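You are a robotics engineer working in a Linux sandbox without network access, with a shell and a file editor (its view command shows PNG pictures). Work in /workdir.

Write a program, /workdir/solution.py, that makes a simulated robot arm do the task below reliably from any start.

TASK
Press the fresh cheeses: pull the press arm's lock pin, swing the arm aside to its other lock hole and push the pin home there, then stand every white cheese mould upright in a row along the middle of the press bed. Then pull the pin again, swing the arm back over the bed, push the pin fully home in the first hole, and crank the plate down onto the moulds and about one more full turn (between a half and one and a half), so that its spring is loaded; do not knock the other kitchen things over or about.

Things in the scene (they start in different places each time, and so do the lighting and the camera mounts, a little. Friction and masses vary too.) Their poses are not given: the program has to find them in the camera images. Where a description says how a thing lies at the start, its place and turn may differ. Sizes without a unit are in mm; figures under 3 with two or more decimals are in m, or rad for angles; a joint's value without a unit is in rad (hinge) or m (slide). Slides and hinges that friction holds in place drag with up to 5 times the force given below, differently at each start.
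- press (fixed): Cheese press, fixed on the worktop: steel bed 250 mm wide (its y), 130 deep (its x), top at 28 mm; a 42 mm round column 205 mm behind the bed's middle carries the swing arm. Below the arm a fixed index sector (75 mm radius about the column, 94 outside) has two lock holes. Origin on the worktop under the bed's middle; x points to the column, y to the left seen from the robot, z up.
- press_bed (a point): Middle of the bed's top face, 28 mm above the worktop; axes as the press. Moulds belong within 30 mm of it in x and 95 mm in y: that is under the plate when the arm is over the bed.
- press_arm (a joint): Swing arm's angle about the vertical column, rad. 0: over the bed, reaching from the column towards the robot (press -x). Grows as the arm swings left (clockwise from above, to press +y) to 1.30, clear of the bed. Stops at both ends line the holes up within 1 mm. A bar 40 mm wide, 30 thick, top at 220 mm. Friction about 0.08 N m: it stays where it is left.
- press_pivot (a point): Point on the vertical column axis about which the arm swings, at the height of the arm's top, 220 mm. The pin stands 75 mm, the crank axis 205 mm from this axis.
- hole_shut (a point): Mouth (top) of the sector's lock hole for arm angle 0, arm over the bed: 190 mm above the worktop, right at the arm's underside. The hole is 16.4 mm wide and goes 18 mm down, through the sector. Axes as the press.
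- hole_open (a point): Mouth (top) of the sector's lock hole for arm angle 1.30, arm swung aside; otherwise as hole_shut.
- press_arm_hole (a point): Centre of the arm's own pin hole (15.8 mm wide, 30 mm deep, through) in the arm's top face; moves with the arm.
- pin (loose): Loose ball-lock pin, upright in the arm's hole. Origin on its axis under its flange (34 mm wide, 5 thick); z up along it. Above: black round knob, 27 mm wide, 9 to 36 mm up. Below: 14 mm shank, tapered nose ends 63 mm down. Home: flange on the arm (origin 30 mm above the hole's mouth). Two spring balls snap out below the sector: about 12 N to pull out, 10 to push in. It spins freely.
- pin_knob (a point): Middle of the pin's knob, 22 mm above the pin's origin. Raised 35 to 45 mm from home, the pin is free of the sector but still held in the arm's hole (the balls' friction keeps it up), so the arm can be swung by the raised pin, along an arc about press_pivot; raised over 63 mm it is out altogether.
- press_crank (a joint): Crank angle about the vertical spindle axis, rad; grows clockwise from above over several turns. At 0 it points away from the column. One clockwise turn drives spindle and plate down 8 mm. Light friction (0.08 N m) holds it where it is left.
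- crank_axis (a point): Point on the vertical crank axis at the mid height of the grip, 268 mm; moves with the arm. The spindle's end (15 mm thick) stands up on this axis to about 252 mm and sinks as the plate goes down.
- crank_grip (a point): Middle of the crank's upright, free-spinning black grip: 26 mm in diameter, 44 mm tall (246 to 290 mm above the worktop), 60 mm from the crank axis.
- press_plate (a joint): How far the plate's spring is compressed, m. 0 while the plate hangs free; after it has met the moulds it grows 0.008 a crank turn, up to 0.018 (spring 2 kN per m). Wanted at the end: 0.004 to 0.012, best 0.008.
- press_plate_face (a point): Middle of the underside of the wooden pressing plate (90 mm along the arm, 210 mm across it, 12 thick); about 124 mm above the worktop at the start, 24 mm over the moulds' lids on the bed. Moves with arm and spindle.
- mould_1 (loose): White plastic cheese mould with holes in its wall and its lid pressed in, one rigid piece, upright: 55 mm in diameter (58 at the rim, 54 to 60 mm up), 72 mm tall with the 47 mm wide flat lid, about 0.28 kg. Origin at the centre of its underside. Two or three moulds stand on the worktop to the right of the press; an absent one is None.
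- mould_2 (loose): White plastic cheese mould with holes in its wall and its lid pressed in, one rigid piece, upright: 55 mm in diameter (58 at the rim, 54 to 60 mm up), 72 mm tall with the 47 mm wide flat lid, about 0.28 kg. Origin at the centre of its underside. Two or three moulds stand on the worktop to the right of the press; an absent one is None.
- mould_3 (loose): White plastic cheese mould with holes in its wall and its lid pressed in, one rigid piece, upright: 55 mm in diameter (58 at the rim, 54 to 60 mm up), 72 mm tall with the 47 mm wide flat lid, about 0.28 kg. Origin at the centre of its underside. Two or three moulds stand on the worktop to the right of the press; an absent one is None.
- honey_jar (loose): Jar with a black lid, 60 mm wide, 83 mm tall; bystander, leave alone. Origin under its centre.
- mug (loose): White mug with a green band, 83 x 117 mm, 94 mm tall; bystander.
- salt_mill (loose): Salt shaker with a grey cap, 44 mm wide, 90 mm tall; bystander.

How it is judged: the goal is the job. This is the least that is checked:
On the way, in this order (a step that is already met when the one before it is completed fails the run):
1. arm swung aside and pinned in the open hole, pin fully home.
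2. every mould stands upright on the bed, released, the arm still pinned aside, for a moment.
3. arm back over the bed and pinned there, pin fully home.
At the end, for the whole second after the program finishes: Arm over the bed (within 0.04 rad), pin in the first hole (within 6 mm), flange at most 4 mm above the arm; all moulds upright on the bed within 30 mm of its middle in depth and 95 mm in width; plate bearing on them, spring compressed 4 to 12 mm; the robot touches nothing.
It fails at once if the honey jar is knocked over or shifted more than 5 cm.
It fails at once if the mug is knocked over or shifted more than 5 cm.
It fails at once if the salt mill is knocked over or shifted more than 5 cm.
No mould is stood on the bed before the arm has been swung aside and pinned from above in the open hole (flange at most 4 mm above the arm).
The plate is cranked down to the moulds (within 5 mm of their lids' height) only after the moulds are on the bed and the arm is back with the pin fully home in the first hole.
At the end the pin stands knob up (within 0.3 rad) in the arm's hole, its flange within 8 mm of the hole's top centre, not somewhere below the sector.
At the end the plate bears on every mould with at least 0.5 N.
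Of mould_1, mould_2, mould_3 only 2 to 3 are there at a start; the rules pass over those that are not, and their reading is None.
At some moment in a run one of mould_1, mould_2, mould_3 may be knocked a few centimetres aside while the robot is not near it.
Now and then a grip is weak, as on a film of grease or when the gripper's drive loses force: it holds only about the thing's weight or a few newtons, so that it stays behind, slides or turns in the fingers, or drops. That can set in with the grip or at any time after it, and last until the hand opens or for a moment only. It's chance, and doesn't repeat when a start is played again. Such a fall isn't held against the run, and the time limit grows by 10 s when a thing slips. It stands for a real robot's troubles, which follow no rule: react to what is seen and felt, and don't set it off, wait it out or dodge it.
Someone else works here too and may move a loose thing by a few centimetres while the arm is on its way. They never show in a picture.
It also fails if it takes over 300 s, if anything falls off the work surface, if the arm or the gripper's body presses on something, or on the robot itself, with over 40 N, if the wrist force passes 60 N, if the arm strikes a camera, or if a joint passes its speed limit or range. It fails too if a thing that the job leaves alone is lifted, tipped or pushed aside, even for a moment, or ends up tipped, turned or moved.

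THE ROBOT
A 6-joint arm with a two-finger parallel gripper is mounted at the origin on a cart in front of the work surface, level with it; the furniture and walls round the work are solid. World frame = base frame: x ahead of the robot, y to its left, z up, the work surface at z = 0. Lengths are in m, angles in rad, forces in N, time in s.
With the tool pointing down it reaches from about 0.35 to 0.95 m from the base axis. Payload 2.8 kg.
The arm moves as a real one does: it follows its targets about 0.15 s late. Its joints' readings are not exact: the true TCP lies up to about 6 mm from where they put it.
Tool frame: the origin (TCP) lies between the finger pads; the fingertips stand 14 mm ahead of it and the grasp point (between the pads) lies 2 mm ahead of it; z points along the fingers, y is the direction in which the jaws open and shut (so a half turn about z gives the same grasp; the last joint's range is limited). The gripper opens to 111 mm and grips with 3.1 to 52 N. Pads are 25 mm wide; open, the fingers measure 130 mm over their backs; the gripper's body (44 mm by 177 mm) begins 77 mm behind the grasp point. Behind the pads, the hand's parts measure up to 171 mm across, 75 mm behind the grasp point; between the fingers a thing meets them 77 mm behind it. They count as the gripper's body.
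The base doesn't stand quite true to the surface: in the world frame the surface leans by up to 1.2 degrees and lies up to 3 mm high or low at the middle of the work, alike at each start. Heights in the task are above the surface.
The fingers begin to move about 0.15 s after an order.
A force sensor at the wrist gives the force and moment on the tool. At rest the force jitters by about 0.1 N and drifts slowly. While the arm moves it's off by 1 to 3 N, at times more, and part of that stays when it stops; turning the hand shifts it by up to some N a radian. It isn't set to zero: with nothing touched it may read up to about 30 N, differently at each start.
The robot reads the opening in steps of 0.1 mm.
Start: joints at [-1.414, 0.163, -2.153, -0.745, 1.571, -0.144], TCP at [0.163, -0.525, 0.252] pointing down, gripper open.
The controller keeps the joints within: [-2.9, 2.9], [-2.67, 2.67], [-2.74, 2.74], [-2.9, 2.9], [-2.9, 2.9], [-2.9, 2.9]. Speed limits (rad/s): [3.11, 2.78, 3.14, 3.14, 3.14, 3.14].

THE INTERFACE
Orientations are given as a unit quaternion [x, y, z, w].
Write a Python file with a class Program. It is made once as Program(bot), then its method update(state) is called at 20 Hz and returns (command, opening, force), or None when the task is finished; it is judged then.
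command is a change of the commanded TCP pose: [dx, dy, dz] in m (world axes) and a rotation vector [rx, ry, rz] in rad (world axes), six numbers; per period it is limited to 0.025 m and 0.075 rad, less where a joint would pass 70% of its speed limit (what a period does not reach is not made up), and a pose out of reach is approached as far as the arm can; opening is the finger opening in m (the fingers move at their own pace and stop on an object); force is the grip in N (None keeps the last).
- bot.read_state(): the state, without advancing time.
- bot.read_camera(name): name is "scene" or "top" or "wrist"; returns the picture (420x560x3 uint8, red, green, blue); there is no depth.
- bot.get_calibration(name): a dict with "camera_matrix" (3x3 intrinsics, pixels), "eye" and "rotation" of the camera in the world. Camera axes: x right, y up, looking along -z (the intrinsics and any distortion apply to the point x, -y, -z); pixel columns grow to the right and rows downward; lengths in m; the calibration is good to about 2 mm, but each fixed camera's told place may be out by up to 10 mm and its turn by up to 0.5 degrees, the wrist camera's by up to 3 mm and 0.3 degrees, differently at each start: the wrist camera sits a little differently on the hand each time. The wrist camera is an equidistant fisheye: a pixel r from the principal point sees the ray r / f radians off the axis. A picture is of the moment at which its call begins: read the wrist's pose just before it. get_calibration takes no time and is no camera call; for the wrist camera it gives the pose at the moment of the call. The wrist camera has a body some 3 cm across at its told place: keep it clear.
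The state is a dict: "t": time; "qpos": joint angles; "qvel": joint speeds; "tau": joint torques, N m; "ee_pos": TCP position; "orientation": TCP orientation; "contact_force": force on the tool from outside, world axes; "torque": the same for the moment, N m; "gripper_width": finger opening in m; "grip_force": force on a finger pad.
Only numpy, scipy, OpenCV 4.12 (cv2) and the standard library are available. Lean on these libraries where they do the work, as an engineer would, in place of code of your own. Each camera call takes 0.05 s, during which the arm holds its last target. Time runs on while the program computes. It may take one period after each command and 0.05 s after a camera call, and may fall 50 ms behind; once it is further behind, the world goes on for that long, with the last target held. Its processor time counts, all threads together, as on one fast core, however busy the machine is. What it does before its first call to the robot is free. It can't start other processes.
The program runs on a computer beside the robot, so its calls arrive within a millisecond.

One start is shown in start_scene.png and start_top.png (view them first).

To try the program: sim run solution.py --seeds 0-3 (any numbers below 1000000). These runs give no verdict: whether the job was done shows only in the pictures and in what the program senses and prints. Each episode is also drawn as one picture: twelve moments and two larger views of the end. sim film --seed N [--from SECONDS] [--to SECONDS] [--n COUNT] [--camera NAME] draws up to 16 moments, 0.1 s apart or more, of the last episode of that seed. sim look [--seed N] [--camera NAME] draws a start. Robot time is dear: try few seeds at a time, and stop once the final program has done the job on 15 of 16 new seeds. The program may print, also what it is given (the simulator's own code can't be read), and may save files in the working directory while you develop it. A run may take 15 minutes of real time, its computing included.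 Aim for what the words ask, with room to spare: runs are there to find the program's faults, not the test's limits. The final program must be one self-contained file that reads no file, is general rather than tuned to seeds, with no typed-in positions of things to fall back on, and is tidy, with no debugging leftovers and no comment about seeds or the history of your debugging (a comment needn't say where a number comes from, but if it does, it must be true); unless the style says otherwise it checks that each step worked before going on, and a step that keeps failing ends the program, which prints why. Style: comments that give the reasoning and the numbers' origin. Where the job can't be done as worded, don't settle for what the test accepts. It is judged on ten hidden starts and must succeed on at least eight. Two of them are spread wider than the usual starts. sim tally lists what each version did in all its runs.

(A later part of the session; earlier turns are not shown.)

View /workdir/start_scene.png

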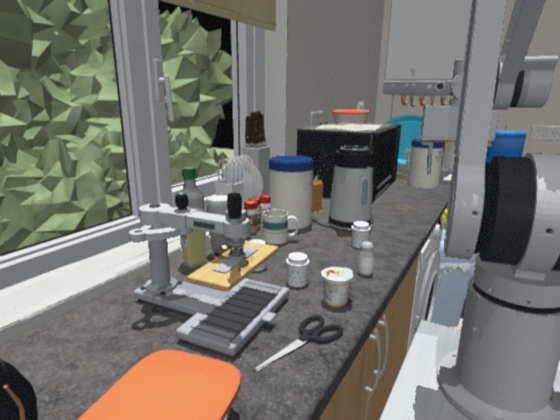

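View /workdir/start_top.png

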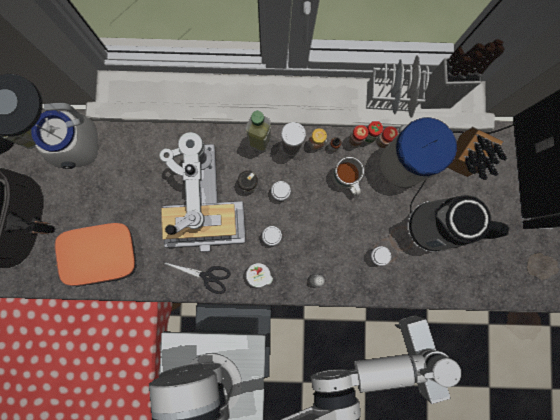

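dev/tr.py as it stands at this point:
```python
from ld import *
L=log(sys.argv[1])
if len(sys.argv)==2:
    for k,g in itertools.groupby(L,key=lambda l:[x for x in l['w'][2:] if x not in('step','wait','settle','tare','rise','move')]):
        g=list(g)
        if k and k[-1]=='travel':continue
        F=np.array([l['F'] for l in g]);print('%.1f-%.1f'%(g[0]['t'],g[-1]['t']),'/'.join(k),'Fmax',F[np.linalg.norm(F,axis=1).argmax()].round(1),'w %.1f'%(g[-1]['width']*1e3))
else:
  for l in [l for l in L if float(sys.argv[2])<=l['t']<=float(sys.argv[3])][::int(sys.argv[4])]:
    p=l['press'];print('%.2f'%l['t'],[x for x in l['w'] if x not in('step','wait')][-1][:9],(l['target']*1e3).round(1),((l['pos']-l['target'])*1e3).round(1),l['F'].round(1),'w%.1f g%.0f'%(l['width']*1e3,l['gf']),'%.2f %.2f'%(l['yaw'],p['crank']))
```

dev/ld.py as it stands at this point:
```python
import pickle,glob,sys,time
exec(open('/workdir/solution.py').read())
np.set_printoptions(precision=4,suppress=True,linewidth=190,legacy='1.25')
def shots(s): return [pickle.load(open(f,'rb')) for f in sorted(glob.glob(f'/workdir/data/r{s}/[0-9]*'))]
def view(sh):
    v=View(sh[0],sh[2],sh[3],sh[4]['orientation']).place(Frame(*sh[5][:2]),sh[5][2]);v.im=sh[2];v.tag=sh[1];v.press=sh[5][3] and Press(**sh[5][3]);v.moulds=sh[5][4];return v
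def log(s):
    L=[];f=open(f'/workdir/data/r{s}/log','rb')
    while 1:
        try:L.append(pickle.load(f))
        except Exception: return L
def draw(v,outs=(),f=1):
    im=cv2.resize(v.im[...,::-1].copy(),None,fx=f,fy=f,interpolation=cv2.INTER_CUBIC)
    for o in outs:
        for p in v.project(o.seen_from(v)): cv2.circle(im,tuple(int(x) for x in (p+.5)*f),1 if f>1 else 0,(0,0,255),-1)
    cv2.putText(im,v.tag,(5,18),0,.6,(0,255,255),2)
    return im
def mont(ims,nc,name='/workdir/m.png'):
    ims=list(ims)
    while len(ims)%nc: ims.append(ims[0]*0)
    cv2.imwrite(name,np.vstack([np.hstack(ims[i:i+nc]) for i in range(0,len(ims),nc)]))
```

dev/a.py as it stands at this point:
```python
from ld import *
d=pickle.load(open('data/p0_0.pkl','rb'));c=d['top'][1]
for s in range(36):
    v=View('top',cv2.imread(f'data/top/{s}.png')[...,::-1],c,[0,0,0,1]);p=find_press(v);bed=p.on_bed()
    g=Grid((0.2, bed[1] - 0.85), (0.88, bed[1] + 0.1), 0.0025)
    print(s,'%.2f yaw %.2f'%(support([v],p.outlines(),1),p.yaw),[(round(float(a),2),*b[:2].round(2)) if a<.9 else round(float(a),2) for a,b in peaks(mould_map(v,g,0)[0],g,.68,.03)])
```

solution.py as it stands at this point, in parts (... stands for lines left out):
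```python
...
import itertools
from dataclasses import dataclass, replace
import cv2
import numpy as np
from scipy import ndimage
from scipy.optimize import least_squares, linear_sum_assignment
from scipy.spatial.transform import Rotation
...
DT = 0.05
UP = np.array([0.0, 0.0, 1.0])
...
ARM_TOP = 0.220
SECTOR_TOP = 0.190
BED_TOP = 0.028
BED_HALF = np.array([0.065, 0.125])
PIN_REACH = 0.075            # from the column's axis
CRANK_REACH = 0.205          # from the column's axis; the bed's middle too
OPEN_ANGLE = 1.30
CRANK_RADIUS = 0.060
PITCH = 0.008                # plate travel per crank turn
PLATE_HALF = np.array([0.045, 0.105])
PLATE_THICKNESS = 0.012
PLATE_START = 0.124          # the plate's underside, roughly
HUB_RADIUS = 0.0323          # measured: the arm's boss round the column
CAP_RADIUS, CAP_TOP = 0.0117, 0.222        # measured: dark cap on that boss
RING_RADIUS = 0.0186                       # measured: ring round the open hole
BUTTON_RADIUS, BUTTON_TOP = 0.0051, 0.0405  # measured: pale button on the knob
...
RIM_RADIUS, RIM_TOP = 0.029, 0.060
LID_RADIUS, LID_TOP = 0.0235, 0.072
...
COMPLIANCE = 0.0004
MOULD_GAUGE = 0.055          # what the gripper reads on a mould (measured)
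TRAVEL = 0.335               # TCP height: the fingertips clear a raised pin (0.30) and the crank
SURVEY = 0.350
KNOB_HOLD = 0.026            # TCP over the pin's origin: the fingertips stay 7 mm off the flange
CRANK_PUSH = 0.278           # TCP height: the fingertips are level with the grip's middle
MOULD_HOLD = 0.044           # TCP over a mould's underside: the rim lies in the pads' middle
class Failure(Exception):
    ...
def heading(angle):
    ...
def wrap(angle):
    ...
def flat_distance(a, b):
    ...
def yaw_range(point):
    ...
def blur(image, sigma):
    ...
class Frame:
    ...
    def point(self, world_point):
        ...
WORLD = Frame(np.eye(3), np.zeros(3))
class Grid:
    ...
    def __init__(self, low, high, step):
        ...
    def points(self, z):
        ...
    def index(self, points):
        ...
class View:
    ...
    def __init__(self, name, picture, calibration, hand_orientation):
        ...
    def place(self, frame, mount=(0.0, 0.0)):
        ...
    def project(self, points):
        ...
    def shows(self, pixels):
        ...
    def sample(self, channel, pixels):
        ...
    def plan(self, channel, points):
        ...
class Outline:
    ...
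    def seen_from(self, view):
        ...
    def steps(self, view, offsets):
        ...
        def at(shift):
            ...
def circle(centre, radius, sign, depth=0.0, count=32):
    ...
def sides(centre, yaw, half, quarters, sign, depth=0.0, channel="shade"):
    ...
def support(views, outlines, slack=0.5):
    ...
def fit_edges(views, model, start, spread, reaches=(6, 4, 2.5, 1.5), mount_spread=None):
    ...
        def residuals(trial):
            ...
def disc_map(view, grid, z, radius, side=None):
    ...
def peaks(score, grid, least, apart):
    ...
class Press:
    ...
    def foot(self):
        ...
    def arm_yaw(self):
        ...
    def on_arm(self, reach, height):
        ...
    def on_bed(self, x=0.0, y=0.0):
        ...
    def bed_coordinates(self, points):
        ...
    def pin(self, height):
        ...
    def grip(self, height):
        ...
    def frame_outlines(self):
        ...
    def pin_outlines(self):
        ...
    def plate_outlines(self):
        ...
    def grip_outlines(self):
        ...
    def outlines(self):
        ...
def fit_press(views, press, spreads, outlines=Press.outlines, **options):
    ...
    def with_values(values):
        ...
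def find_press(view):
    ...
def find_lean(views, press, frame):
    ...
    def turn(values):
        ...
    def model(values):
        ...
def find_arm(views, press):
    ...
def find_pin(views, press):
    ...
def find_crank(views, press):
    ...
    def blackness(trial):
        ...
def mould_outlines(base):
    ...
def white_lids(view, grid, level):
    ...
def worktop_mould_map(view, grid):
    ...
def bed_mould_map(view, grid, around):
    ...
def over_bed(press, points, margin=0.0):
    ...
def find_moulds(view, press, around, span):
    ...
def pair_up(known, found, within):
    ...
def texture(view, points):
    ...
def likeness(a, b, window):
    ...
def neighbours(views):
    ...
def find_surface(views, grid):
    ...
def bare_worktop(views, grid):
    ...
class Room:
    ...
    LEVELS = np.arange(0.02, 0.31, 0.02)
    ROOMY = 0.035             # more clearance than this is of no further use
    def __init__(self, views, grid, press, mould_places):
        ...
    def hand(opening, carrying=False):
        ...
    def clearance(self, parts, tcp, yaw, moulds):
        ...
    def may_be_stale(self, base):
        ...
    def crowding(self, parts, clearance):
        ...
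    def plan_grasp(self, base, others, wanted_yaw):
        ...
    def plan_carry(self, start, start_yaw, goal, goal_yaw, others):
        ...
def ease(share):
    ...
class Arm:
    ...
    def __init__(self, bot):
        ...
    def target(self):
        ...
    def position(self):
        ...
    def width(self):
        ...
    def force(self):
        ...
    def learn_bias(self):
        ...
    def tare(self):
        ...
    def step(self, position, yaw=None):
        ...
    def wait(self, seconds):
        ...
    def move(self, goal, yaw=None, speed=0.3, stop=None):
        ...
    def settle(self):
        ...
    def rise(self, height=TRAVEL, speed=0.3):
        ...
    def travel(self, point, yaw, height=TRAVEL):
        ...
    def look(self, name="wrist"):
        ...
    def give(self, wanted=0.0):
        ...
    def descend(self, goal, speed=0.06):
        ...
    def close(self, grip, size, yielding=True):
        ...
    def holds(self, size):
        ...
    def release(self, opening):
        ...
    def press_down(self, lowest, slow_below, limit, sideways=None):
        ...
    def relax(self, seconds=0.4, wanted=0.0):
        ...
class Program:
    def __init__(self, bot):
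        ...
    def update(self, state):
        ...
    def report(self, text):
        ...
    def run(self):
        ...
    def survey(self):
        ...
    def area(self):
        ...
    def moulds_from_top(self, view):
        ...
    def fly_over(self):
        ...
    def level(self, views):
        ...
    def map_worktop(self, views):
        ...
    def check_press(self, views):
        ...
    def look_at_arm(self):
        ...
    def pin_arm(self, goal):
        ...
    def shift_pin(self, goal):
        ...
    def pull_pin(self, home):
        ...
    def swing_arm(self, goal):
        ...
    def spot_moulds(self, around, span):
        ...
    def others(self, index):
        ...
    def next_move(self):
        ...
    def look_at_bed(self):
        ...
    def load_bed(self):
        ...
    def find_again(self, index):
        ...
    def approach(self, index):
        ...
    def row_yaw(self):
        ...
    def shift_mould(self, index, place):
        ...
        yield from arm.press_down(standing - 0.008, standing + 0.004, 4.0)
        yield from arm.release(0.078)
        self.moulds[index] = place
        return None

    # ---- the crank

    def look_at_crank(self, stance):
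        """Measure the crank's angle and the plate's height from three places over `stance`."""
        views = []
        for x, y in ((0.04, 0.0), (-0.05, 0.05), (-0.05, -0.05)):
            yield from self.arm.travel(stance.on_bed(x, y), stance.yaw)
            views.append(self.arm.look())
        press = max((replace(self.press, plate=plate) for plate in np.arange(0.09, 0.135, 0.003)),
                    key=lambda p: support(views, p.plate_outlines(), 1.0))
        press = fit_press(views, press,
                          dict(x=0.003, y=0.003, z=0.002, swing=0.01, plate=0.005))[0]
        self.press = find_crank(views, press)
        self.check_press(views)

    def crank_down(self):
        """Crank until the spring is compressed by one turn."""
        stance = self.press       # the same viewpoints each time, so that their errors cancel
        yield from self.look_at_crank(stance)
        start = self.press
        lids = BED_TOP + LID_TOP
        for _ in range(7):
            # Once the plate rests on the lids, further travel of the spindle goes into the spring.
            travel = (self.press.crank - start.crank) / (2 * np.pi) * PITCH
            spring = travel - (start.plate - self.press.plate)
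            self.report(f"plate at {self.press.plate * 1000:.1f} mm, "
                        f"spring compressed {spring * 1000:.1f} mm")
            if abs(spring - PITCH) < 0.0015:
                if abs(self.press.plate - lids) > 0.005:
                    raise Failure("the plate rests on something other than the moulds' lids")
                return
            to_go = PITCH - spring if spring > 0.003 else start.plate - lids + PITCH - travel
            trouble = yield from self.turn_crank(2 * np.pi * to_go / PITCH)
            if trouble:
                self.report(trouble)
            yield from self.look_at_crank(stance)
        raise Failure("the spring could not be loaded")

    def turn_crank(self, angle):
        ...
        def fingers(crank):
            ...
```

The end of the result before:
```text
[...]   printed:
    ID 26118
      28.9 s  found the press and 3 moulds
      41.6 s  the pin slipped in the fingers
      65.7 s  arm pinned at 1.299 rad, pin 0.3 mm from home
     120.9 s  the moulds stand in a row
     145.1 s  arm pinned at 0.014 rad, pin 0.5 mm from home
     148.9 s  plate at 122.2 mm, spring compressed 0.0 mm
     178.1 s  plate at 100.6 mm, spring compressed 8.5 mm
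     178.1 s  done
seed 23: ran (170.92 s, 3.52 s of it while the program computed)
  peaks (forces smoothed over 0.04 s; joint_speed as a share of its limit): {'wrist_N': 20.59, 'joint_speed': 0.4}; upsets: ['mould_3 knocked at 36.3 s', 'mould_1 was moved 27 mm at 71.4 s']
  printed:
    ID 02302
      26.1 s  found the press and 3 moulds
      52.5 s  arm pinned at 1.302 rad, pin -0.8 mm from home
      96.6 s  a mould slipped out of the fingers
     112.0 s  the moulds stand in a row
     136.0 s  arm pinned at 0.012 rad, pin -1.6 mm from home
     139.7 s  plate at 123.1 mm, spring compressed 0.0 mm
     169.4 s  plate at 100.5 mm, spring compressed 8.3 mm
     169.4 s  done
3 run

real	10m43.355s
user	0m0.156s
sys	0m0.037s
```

```bash
cd /workdir; python3 dev/tr.py 20; python3 dev/tr.py 23 | sed -n 9,60p; python3 dev/tr.py 20 37.2 41.7 3;  python3 dev/tr.py 23 91 96 2; cat > dev/a.py <<'E'
from ld import *
ims=[]
for s in (0,20,23):
    S=shots(s);L=log(s)
    for k,g in itertools.groupby(L,key=lambda l:l['press']):
        g=list(g)
        if k and (len(g)>3): print(s,g[0]['t'],np.array(list(k.values())))
    C=[view(x) for x in S if x[1].startswith('look_at_crank')];p=Press(**L[-1]['press'])
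    ims+=[draw(v,p.outlines()+p.grip_outlines(),2)[0:680,240:880] for v in C[-3:-1]]+[cv2.resize(draw(view(S[-1]))[170:383,110:310],(640,680),interpolation=cv2.INTER_CUBIC)]
mont(ims,3)
E
python3 dev/a.py
```

View /workdir/m.png

```text
34.6-35.0 shift_pin/release Fmax [10.9 -4.7  2. ] w 50.3
35.0-37.5 shift_pin/descend Fmax [10.6 -4.7  2.2] w 54.9
37.6-38.4 shift_pin/close Fmax [-0.1  3.   1.9] w 25.6
38.4-40.5 shift_pin/pull_pin Fmax [0.8 1.3 2.5] w 0.4
40.5-40.9 relax Fmax [ 0.3  0.4 -0.1] w 0.4
41.0-41.5 release Fmax [ 0.2  0.3 -0.2] w 50.3
45.1-45.1 shift_pin/release Fmax [-0.1 -0.3  0.1] w 54.9
45.1-47.8 shift_pin/descend Fmax [0.7 0.7 0. ] w 54.9
47.8-48.6 shift_pin/close Fmax [-0.3  0.3  0.5] w 25.6
48.6-50.6 shift_pin/pull_pin Fmax [ 13.8   0.2 -11.8] w 25.6
50.6-58.5 shift_pin/swing_arm Fmax [-10.9  -3.1   1.2] w 25.6
58.6-59.1 shift_pin/swing_arm/relax Fmax [-14.1  -3.7   2. ] w 25.8
59.2-61.8 shift_pin/press_down Fmax [-6.5  0.  16.2] w 25.6
61.9-62.2 relax Fmax [-2.4  0.2 18.8] w 25.6
62.3-62.7 release Fmax [ 0.3  0.2 15. ] w 50.8
67.8-69.2 shift_mould/approach Fmax [-0.6  0.5 -1.3] w 84.0
71.5-74.1 shift_mould/approach Fmax [ 0.2  0.5 -2.3] w 84.0
74.2-74.2 shift_mould Fmax [-0.1  0.2 -0.1] w 84.0
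74.3-76.3 shift_mould/descend Fmax [ 0.4  0.8 -0.4] w 84.0
76.4-77.1 shift_mould/close Fmax [-2.6  1.6  7.8] w 54.5
77.2-80.7 shift_mould Fmax [-2.8  1.9  8.6] w 54.5
80.8-82.5 shift_mould/press_down Fmax [-1.7  0.4  7. ] w 54.5
82.5-82.9 shift_mould/release Fmax [-2.9 -0.4 13.5] w 73.7
87.8-90.2 shift_mould/approach Fmax [-0.  -0.3  4.5] w 84.0
90.2-90.2 shift_mould Fmax [-0.1 -0.2  3.6] w 84.0
90.3-92.4 shift_mould/descend Fmax [-0.1 -0.2  3.5] w 84.0
92.4-93.2 shift_mould/close Fmax [-0.5 -1.  -0.5] w 54.5
93.2-98.0 shift_mould Fmax [ 0.3  0.6 -4.1] w 54.5
98.0-99.7 shift_mould/press_down Fmax [-1.3  0.9  6. ] w 54.5
99.7-100.1 shift_mould/release Fmax [-2.8  0.2 12.7] w 73.7
105.5-107.9 shift_mould/approach Fmax [-0.7  0.3  3.8] w 84.0
107.9-107.9 shift_mould Fmax [ 0.2 -0.1  2.3] w 84.0
108.0-110.0 shift_mould/descend Fmax [-0.1  0.2  2.5] w 84.0
110.0-110.8 shift_mould/close Fmax [-0.   0.6 -0.3] w 54.5
110.8-116.0 shift_mould Fmax [-0.2  0.3 -5.6] w 54.5
116.0-117.8 shift_mould/press_down Fmax [-0.9  0.6  6.7] w 54.5
117.8-118.2 shift_mould/release Fmax [-2.3  0.8 13.2] w 73.7
124.3-124.4 shift_pin/release Fmax [-0.2 -0.1  3.4] w 59.1
124.4-127.0 shift_pin/descend Fmax [-0.3  0.1  3.4] w 54.9
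127.1-127.8 shift_pin/close Fmax [ 0.2 -0.5  0.8] w 25.6
127.9-129.8 shift_pin/pull_pin Fmax [ 13.6   1.4 -10.4] w 25.6
129.8-137.7 shift_pin/swing_arm Fmax [-0.4 12.1 -0.3] w 25.6
137.8-138.3 shift_pin/swing_arm/relax Fmax [-0.9 13.9  0.3] w 25.6
138.4-141.1 shift_pin/press_down Fmax [-6.1 -3.8 17. ] w 25.6
141.2-141.5 relax Fmax [-3.6 -4.  19.7] w 25.6
141.6-142.0 release Fmax [ 2.8 -3.7 12.8] w 50.8
150.1-150.1 turn_crank/release Fmax [-0.1 -0.6 -0.1] w 0.4
150.2-151.8 turn_crank/descend Fmax [-0.3  0.7  0.3] w 0.4
151.9-174.1 turn_crank Fmax [ 2.6  4.2 -0.1] w 0.4
178.1-178.1  Fmax [-0.1 -0.1 -0.1] w 0.4
49.1-49.5 release Fmax [-1.5 -0.2 18.7] w 50.8
54.4-56.7 shift_mould/approach Fmax [-1.4 -0.8  0.5] w 84.0
56.7-56.8 shift_mould Fmax [-0.5 -0.  -0.3] w 84.0
56.9-58.8 shift_mould/descend Fmax [-0.   0.7  0.3] w 84.0
58.9-59.6 shift_mould/close Fmax [ 0.8  1.2 -2.9] w 54.5
59.7-63.7 shift_mould Fmax [-0.1  0.6 -4.7] w 54.5
63.8-65.5 shift_mould/press_down Fmax [-1.3  0.6  4.3] w 54.5
65.6-65.9 shift_mould/release Fmax [-1.7  0.4  8.7] w 73.7
70.6-72.9 shift_mould/approach Fmax [-0.   0.2  4.4] w 84.0
73.0-73.1 shift_mould Fmax [-0.1  0.1  2.7] w 84.0
73.1-75.2 shift_mould/descend Fmax [-0.1  0.1  2.7] w 84.0
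75.3-76.0 shift_mould/close Fmax [-1.   0.4  0.3] w 54.5
76.1-80.5 shift_mould Fmax [ 1.2 -0.3 -4.8] w 54.5
80.6-82.4 shift_mould/press_down Fmax [-1.5 -0.9  7.8] w 54.5
82.4-82.8 shift_mould/release Fmax [-2.7 -1.3 13. ] w 73.7
87.6-90.0 shift_mould/approach Fmax [ 0.4 -0.2  5.3] w 84.0
90.0-90.1 shift_mould Fmax [-0.   0.1  3.5] w 84.0
90.2-92.3 shift_mould/descend Fmax [-0.1  0.1  3.5] w 84.0
92.4-93.1 shift_mould/close Fmax [-1.2  1.2  5.2] w 54.5
93.2-94.0 shift_mould Fmax [ 0.2  0.1 -2.9] w 0.4
94.1-94.9 shift_mould/release Fmax [ 0.1 -0.2 -0.4] w 80.6
97.0-99.4 shift_mould/approach Fmax [ 0.5  0.7 -1.8] w 84.0
99.5-99.6 shift_mould Fmax [ 0.2 -0.2 -0.1] w 84.0
99.6-101.6 shift_mould/descend Fmax [0.  0.8 0.2] w 84.0
101.7-102.4 shift_mould/close Fmax [-0.5 -0.2 -0. ] w 54.5
102.5-107.0 shift_mould Fmax [-0.5  0.9 -3.5] w 54.5
107.0-108.9 shift_mould/press_down Fmax [-2.1  0.5  9.5] w 54.5
108.9-109.3 shift_mould/release Fmax [-3.5  0.1 14.5] w 73.7
115.3-115.4 shift_pin/release Fmax [-0.1 -0.1  2.4] w 59.1
115.4-118.0 shift_pin/descend Fmax [ 0.1 -0.2  2.3] w 54.9
118.1-118.8 shift_pin/close Fmax [-0.1 -0.4 -0.1] w 25.6
118.9-120.8 shift_pin/pull_pin Fmax [12.1  0.3 -9.7] w 25.6
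120.8-128.5 shift_pin/swing_arm Fmax [ 1.9 12.7 -0. ] w 25.6
128.6-129.1 shift_pin/swing_arm/relax Fmax [ 1.9 14.3  0.4] w 25.8
129.2-132.0 shift_pin/press_down Fmax [-7.2 -7.8 16.9] w 25.6
132.1-132.4 relax Fmax [-2.5 -7.5 18.5] w 25.6
132.5-132.9 release Fmax [ 1.9 -6.3 10.9] w 50.8
140.8-140.8 turn_crank/release Fmax [0.  0.2 0.4] w 0.4
140.9-142.6 turn_crank/descend Fmax [0.2 0.2 0.9] w 0.4
142.7-165.4 turn_crank Fmax [ 2.8  4.2 -0.3] w 0.4
169.4-169.4  Fmax [-0.   0.3  0.1] w 0.4
37.20 move [620.1  31.6 246.8] [ 0.  -0.5  5.2] [-0.1  0.1 -0. ] w54.9 g0 0.01 0.00
37.35 move [620.1  31.6 245.7] [ 0.  -0.5  2.7] [ 0.2 -0.1  0.2] w54.9 g0 0.01 0.00
37.50 settle [620.1  31.6 245.7] [ 0.  -0.5  0.9] [0.3 0.3 0.3] w54.9 g0 0.01 0.00
37.65 tare [620.1  31.6 245.7] [ 0.1 -0.5  0.8] [0.3 0.1 0.1] w54.9 g0 0.01 0.00
37.80 close [620.1  31.6 245.7] [ 0.1 -0.5  0.8] [-0.   0.1  0. ] w54.9 g0 0.01 0.00
37.95 close [620.1  31.6 245.7] [ 0.1 -0.5  0.8] [-0.1  0.2  0.1] w52.3 g0 0.01 0.00
38.10 close [620.1  31.6 245.7] [ 0.1 -0.5  0.8] [0.1 0.2 0.2] w35.6 g0 0.01 0.00
38.25 close [620.1  31.7 245.7] [ 0.1 -0.6  0.8] [0.3 1.1 1.1] w25.6 g40 0.01 0.00
38.40 pull_pin [620.1  31.8 247.2] [ 0.1 -0.7 -0.7] [0.3 1.5 1.1] w25.9 g24 0.01 0.00
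38.60 pull_pin [620.2  31.9 251.7] [ 0.1 -0.8 -5.2] [0.3 1.4 1.2] w26.0 g22 0.01 0.00
38.75 pull_pin [620.2  32.  256.2] [ -1.4  -0.7 -11. ] [0.8 0.8 1.9] w26.0 g22 0.01 0.00
38.90 pull_pin [620.2  32.  260.7] [ -2.   -0.7 -11.1] [-0.2  0.8 -2.1] w26.0 g22 0.01 0.00
39.05 pull_pin [620.2  32.  265.2] [-0.5 -0.8 -6.8] [-0.5 -0.  -1.8] w25.8 g22 0.01 0.00
39.20 pull_pin [620.1  32.  269.7] [-0.2 -0.8 -5.6] [-0.1  0.1 -1.6] w25.5 g22 0.01 0.00
39.35 pull_pin [620.1  32.  274.2] [-0.  -0.8 -5.5] [-0.3 -0.2 -2.3] w25.0 g22 0.01 0.00
39.50 pull_pin [620.1  32.  278.7] [ 0.4 -0.3 -4.7] [-0.2  0.2 -0.3] w4.6 g0 0.01 0.00
39.65 pull_pin [620.1  32.  283.2] [ 0.1 -0.2 -5.1] [ 0.   0.2 -0.1] w0.4 g0 0.01 0.00
39.80 pull_pin [620.1  32.  285.8] [ 0.1 -0.1 -3.3] [ 0.2  0.3 -0.4] w0.4 g0 0.01 0.00
39.95 pull_pin [620.1  32.  286.9] [ 0.1 -0.2 -1. ] [-0.2  0.3 -0.1] w0.4 g0 0.01 0.00
40.10 pull_pin [620.1  32.  287.4] [ 0.1 -0.1 -0.2] [-0.   0.2 -0.1] w0.4 g0 0.01 0.00
40.35 settle [620.1  32.  287.5] [ 0.  -0.3  0.4] [ 0.3  0.2 -0.2] w0.4 g0 0.01 0.00
40.50 relax [620.1  32.1 287.5] [ 0.  -0.3  0.5] [ 0.3  0.4 -0.1] w0.4 g0 0.01 0.00
40.70 relax [620.1  32.1 287.5] [ 0.  -0.3  0.6] [ 0.2  0.1 -0.2] w0.4 g0 0.01 0.00
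40.85 relax [620.1  32.1 287.5] [ 0.  -0.4  0.6] [ 0.2  0.2 -0.1] w0.4 g0 0.01 0.00
41.00 release [620.1  32.1 287.5] [ 0.  -0.3  0.6] [ 0.1  0.1 -0.2] w0.4 g0 0.01 0.00
41.15 release [620.1  32.1 287.5] [ 0.  -0.3  0.6] [ 0.   0.1 -0.2] w3.1 g0 0.01 0.00
41.30 release [620.1  32.1 287.5] [ 0.  -0.3  0.6] [ 0.2  0.3 -0.2] w19.8 g0 0.01 0.00
41.45 release [620.1  32.1 287.5] [ 0.  -0.3  0.6] [ 0.3  0.1 -0.1] w38.2 g0 0.01 0.00
41.60 move [620.1  32.1 288.6] [ 0.  -0.3 -0.5] [ 0.3  0.1 -0.3] w53.4 g0 0.01 0.00
91.03 move [ 383.4 -381.8   75.3] [-0.4 -0.7  9.2] [-0.3  0.1 -0. ] w84.0 g0 -1.67 0.00
91.12 move [ 383.4 -381.8   70.4] [-0.3 -0.7  9.7] [ 0.  -0.1 -0.2] w84.0 g0 -1.67 0.00
91.22 move [ 383.4 -381.8   65.6] [-0.2 -0.6  9.8] [ 0.1 -0.4  0.2] w84.0 g0 -1.67 0.00
91.33 move [ 383.4 -381.8   60.8] [-0.2 -0.5  9.7] [-0.1 -0.4  0.3] w84.0 g0 -1.67 0.00
91.42 move [ 383.4 -381.8   56.4] [-0.1 -0.4  9.3] [ 0.4 -0.3  0.7] w84.0 g0 -1.67 0.00
91.53 move [ 383.4 -381.8   52.3] [-0.2 -0.2  8.6] [ 0.1 -0.1  0.1] w84.0 g0 -1.67 0.00
91.62 move [ 383.4 -381.8   48.8] [-0.3  0.1  7.5] [ 0.2 -0.6  0.1] w84.0 g0 -1.67 0.00
91.72 move [ 383.4 -381.8   46. ] [-0.4  0.5  6.2] [-0.1  0.2 -0.1] w84.0 g0 -1.67 0.00
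91.83 move [ 383.4 -381.8   44. ] [-0.6  0.8  4.7] [ 0.2  0.2 -0.4] w84.0 g0 -1.67 0.00
91.92 move [ 383.4 -381.8   42.9] [-0.8  1.1  2.9] [-0.2  0.2  0.6] w84.0 g0 -1.67 0.00
92.03 settle [ 383.4 -381.8   42.7] [-0.9  1.3  1. ] [ 0.2 -0.2  0.3] w84.0 g0 -1.67 0.00
92.22 settle [ 383.4 -381.8   42.7] [-0.9  1.4 -0.2] [ 0.2 -0.1  0.3] w84.0 g0 -1.67 0.00
92.33 settle [ 383.4 -381.8   42.7] [-0.5  0.8  0.2] [ 0.1 -0.1 -0.2] w84.0 g0 -1.67 0.00
92.42 tare [ 383.4 -381.8   42.7] [-0.   0.2  0.5] [ 0.1 -0.   0.2] w84.0 g0 -1.67 0.00
92.53 close [ 383.4 -381.8   42.7] [0.1 0.1 0.7] [ 0.2  0.1 -0.1] w84.0 g0 -1.67 0.00
92.62 close [ 383.4 -381.8   42.7] [0.3 0.  0.7] [-0.1 -0.2 -0. ] w84.0 g0 -1.67 0.00
92.72 close [ 383.4 -381.8   42.7] [ 0.4 -0.   0.8] [ 0.1 -0.1 -0.1] w81.4 g0 -1.67 0.00
92.83 close [ 383.4 -381.8   42.7] [ 0.4 -0.1  0.8] [ 0.3 -0.3  0. ] w70.7 g0 -1.67 0.00
92.92 close [ 383.4 -381.8   42.7] [ 0.4 -0.1  0.8] [ 0.1 -0.4  0. ] w58.6 g0 -1.67 0.00
93.03 close [ 383.4 -381.8   42.7] [ 0.5 -0.1  0.8] [-0.2  1.1  2.5] w54.5 g30 -1.67 0.00
93.12 close [ 383.4 -381.8   42.7] [ 0.5 -0.2  0.8] [-1.2  1.2  5.2] w54.5 g30 -1.67 0.00
93.22 move [ 383.4 -381.8   46.9] [ 0.5 -0.2 -3.4] [ 0.2 -0.6  1.3] w54.6 g19 -1.67 0.00
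93.33 move [ 383.4 -381.8   57.3] [  0.5  -0.2 -13.8] [ 0.6 -0.4  0.9] w54.6 g18 -1.67 0.00
93.42 move [ 383.4 -381.8   70.9] [ -0.1   0.6 -25.8] [ 0.2  0.1 -2.9] w54.6 g18 -1.67 0.00
93.53 move [ 383.4 -381.8   84.4] [  0.1  -0.1 -28.9] [ 0.3 -0.3 -2.5] w54.6 g18 -1.67 0.00
93.62 move [ 383.4 -381.8   94.8] [  0.9  -1.7 -23.8] [-1.3 -0.6 -0.1] w50.5 g0 -1.67 0.00
93.72 settle [ 383.4 -381.8   94.8] [ 1.1 -2.3 -9.6] [-0.1 -0.8 -0.1] w38.2 g0 -1.67 0.00
93.83 settle [ 383.4 -381.8   94.8] [ 1.1 -2.7 -0.2] [-0.1 -1.   1. ] w13.7 g0 -1.67 0.00
93.92 settle [ 383.4 -381.8   94.8] [ 0.6 -2.1  1.4] [ 0.1 -0.1  0.1] w1.7 g0 -1.67 0.00
94.03 settle [ 383.4 -381.8   94.8] [ 0.1 -1.4  0.5] [ 0.1 -0.  -0.3] w0.4 g0 -1.67 0.00
94.12 release [ 383.4 -381.8   94.8] [-0.1 -1.1  0.2] [ 0.1 -0.2 -0.1] w0.4 g0 -1.67 0.00
94.22 release [ 383.4 -381.8   94.8] [-0.2 -1.   0.1] [ 0.2 -0.2 -0.1] w0.4 g0 -1.67 0.00
94.33 release [ 383.4 -381.8   94.8] [-0.2 -1.   0. ] [ 0.1 -0.2 -0.4] w8.1 g0 -1.67 0.00
94.42 release [ 383.4 -381.8   94.8] [-0.2 -1.  -0. ] [ 0.1 -0.3 -0.2] w19.8 g0 -1.67 0.00
94.53 release [ 383.4 -381.8   94.8] [-0.2 -1.  -0. ] [ 0.1 -0.3 -0. ] w32.0 g0 -1.67 0.00
94.62 release [ 383.4 -381.8   94.8] [-0.2 -0.9 -0. ] [ 0.1 -0.3 -0.3] w44.3 g0 -1.67 0.00
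94.72 release [ 383.4 -381.8   94.8] [-0.2 -1.1  0.4] [-0.1 -0.1 -0.3] w56.6 g0 -1.67 0.00
94.83 release [ 383.4 -381.8   94.8] [-0.  -1.2  0.9] [ 0.  -0.3 -0.1] w68.9 g0 -1.67 0.00
94.92 release [ 383.4 -381.8   94.8] [-0.  -1.3  1. ] [ 0.2 -0.1 -0. ] w80.6 g0 -1.67 0.00
95.03 move [ 383.4 -381.8   99.2] [-0.  -1.3 -3.3] [ 0.4 -0.1 -0.1] w83.6 g0 -1.67 0.00
95.12 move [ 383.4 -381.8  111.3] [ -0.4  -0.8 -15.3] [ 0.4  0.  -0.8] w83.9 g0 -1.67 0.00
95.22 move [ 383.4 -381.8  129.7] [ -1.5   0.5 -30. ] [-0.1 -0.7 -1.1] w84.0 g0 -1.67 0.00
95.33 move [ 383.4 -381.8  152.9] [ -3.    2.1 -42.6] [-0.4 -0.2 -0.4] w84.0 g0 -1.67 0.00
95.42 move [ 383.4 -381.8  179.4] [ -3.3   2.  -51.1] [-1.1 -0.6 -0.6] w84.0 g0 -1.67 0.00
95.53 move [ 383.4 -381.8  207.7] [ -3.2   1.  -56. ] [-0.1 -0.7 -1.3] w84.0 g0 -1.67 0.00
95.62 move [ 383.4 -381.8  236.4] [ -2.8   0.6 -57.9] [0.  0.7 0.5] w84.0 g0 -1.67 0.00
95.72 move [ 383.4 -381.8  264. ] [ -2.4   0.3 -57. ] [ 0.8  0.2 -0.9] w84.0 g0 -1.67 0.00
95.83 move [ 383.4 -381.8  289.1] [ -2.1   0.  -53.2] [-0.1 -0.9 -2.4] w84.0 g0 -1.67 0.00
95.92 move [ 383.4 -381.8  310. ] [ -2.1  -0.1 -46.7] [-0.4 -0.3 -0.9] w84.0 g0 -1.67 0.00
0 0.0 [ 0.7195 -0.0146  0.     -0.1579  0.      0.      0.      0.124 ]
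0 25.95 [ 0.7049 -0.0147 -0.     -0.1468  0.      0.      0.      0.1238]
0 31.425 [ 0.7041 -0.0154  0.002  -0.1468  0.0013 -0.0031  0.      0.1218]
0 37.8833 [ 0.7041 -0.0154  0.002  -0.1468  0.0013  0.0377  0.      0.1218]
0 45.8833 [ 0.7041 -0.0154  0.002  -0.1468  1.3     0.0377  0.      0.1218]
0 53.4333 [ 0.7043 -0.015   0.0029 -0.1468  1.3014 -0.0017  0.      0.1219]
0 106.4333 [ 0.7044 -0.015   0.0029 -0.1468  1.3015 -0.0017  0.      0.122 ]
0 112.4333 [ 0.7044 -0.015   0.0029 -0.1468  1.3015  0.0399  0.      0.122 ]
0 120.5833 [ 0.7044 -0.015   0.0029 -0.1468  0.      0.0399  0.      0.122 ]
0 128.1333 [ 0.7041 -0.0154  0.0019 -0.1468  0.0099 -0.0022  0.      0.122 ]
0 131.6 [ 0.7042 -0.0152  0.0015 -0.1468  0.0094 -0.0022  0.1448  0.1219]
0 156.3417 [ 0.7042 -0.0152  0.0015 -0.1468  0.0094 -0.0022 23.6196  0.1219]
0 159.9917 [ 0.7042 -0.0154  0.0018 -0.1468  0.0351 -0.0022 23.5969  0.0974]
0 167.5167 [ 0.7042 -0.0154  0.0018 -0.1468  0.0351 -0.0022 25.6636  0.0974]
20 0.0 [0.6999 0.0251 0.     0.0051 0.     0.     0.     0.124 ]
20 28.925 [ 0.6951  0.0325 -0.      0.0069  0.      0.      0.      0.1242]
20 34.1583 [ 0.6951  0.0321  0.001   0.0069  0.0008 -0.0012  0.      0.1235]
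20 40.5 [ 0.6951  0.0321  0.001   0.0069  0.0008 -0.0005  0.      0.1235]
20 44.5 [ 0.6952  0.0321  0.0005  0.0069 -0.0023 -0.0006  0.      0.1243]
20 50.6333 [ 0.6952  0.0321  0.0005  0.0069 -0.0023  0.0379  0.      0.1243]
20 58.5833 [0.6952 0.0321 0.0005 0.0069 1.3    0.0379 0.     0.1243]
20 65.7333 [0.6952 0.0317 0.0008 0.0069 1.2989 0.0003 0.     0.1237]
20 123.9167 [ 0.6952  0.0317  0.0011  0.0069  1.2985 -0.0001  0.      0.1235]
20 129.825 [0.6952 0.0317 0.0011 0.0069 1.2985 0.0405 0.     0.1235]
20 137.775 [0.6952 0.0317 0.0011 0.0069 0.     0.0405 0.     0.1235]
20 145.125 [0.6952 0.0321 0.0006 0.0069 0.0137 0.0005 0.     0.1239]
20 148.9083 [0.6948 0.0319 0.0012 0.0069 0.0151 0.0005 0.8114 0.1222]
20 174.1 [ 0.6948  0.0319  0.0012  0.0069  0.0151  0.0005 24.5537  0.1222]
23 0.0 [ 0.7177  0.0158  0.     -0.1323  0.      0.      0.      0.124 ]
23 26.0667 [ 0.7083  0.0213 -0.     -0.1204  0.      0.      0.      0.1249]
23 30.975 [ 0.7077  0.0203  0.0019 -0.1204  0.001  -0.0021  0.      0.1222]
23 37.3667 [ 0.7077  0.0203  0.0019 -0.1204  0.001   0.0378  0.      0.1222]
23 45.1667 [ 0.7077  0.0203  0.0019 -0.1204  1.3     0.0378  0.      0.1222]
23 52.4667 [ 0.7076  0.0206  0.0026 -0.1204  1.3016 -0.0008  0.      0.1238]
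23 114.875 [ 0.7076  0.0206  0.0021 -0.1204  1.3033 -0.0004  0.      0.1248]
23 120.825 [ 0.7076  0.0206  0.0021 -0.1204  1.3033  0.0414  0.      0.1248]
23 128.575 [ 0.7076  0.0206  0.0021 -0.1204  0.      0.0414  0.      0.1248]
23 136.025 [ 0.7077  0.0204  0.0018 -0.1204  0.0118 -0.0016  0.      0.1227]
23 139.6667 [ 0.7077  0.0205  0.0005 -0.1204  0.0102 -0.0016  0.8829  0.1231]
23 165.4333 [ 0.7077  0.0205  0.0005 -0.1204  0.0102 -0.0016 25.2847  0.1231]
```

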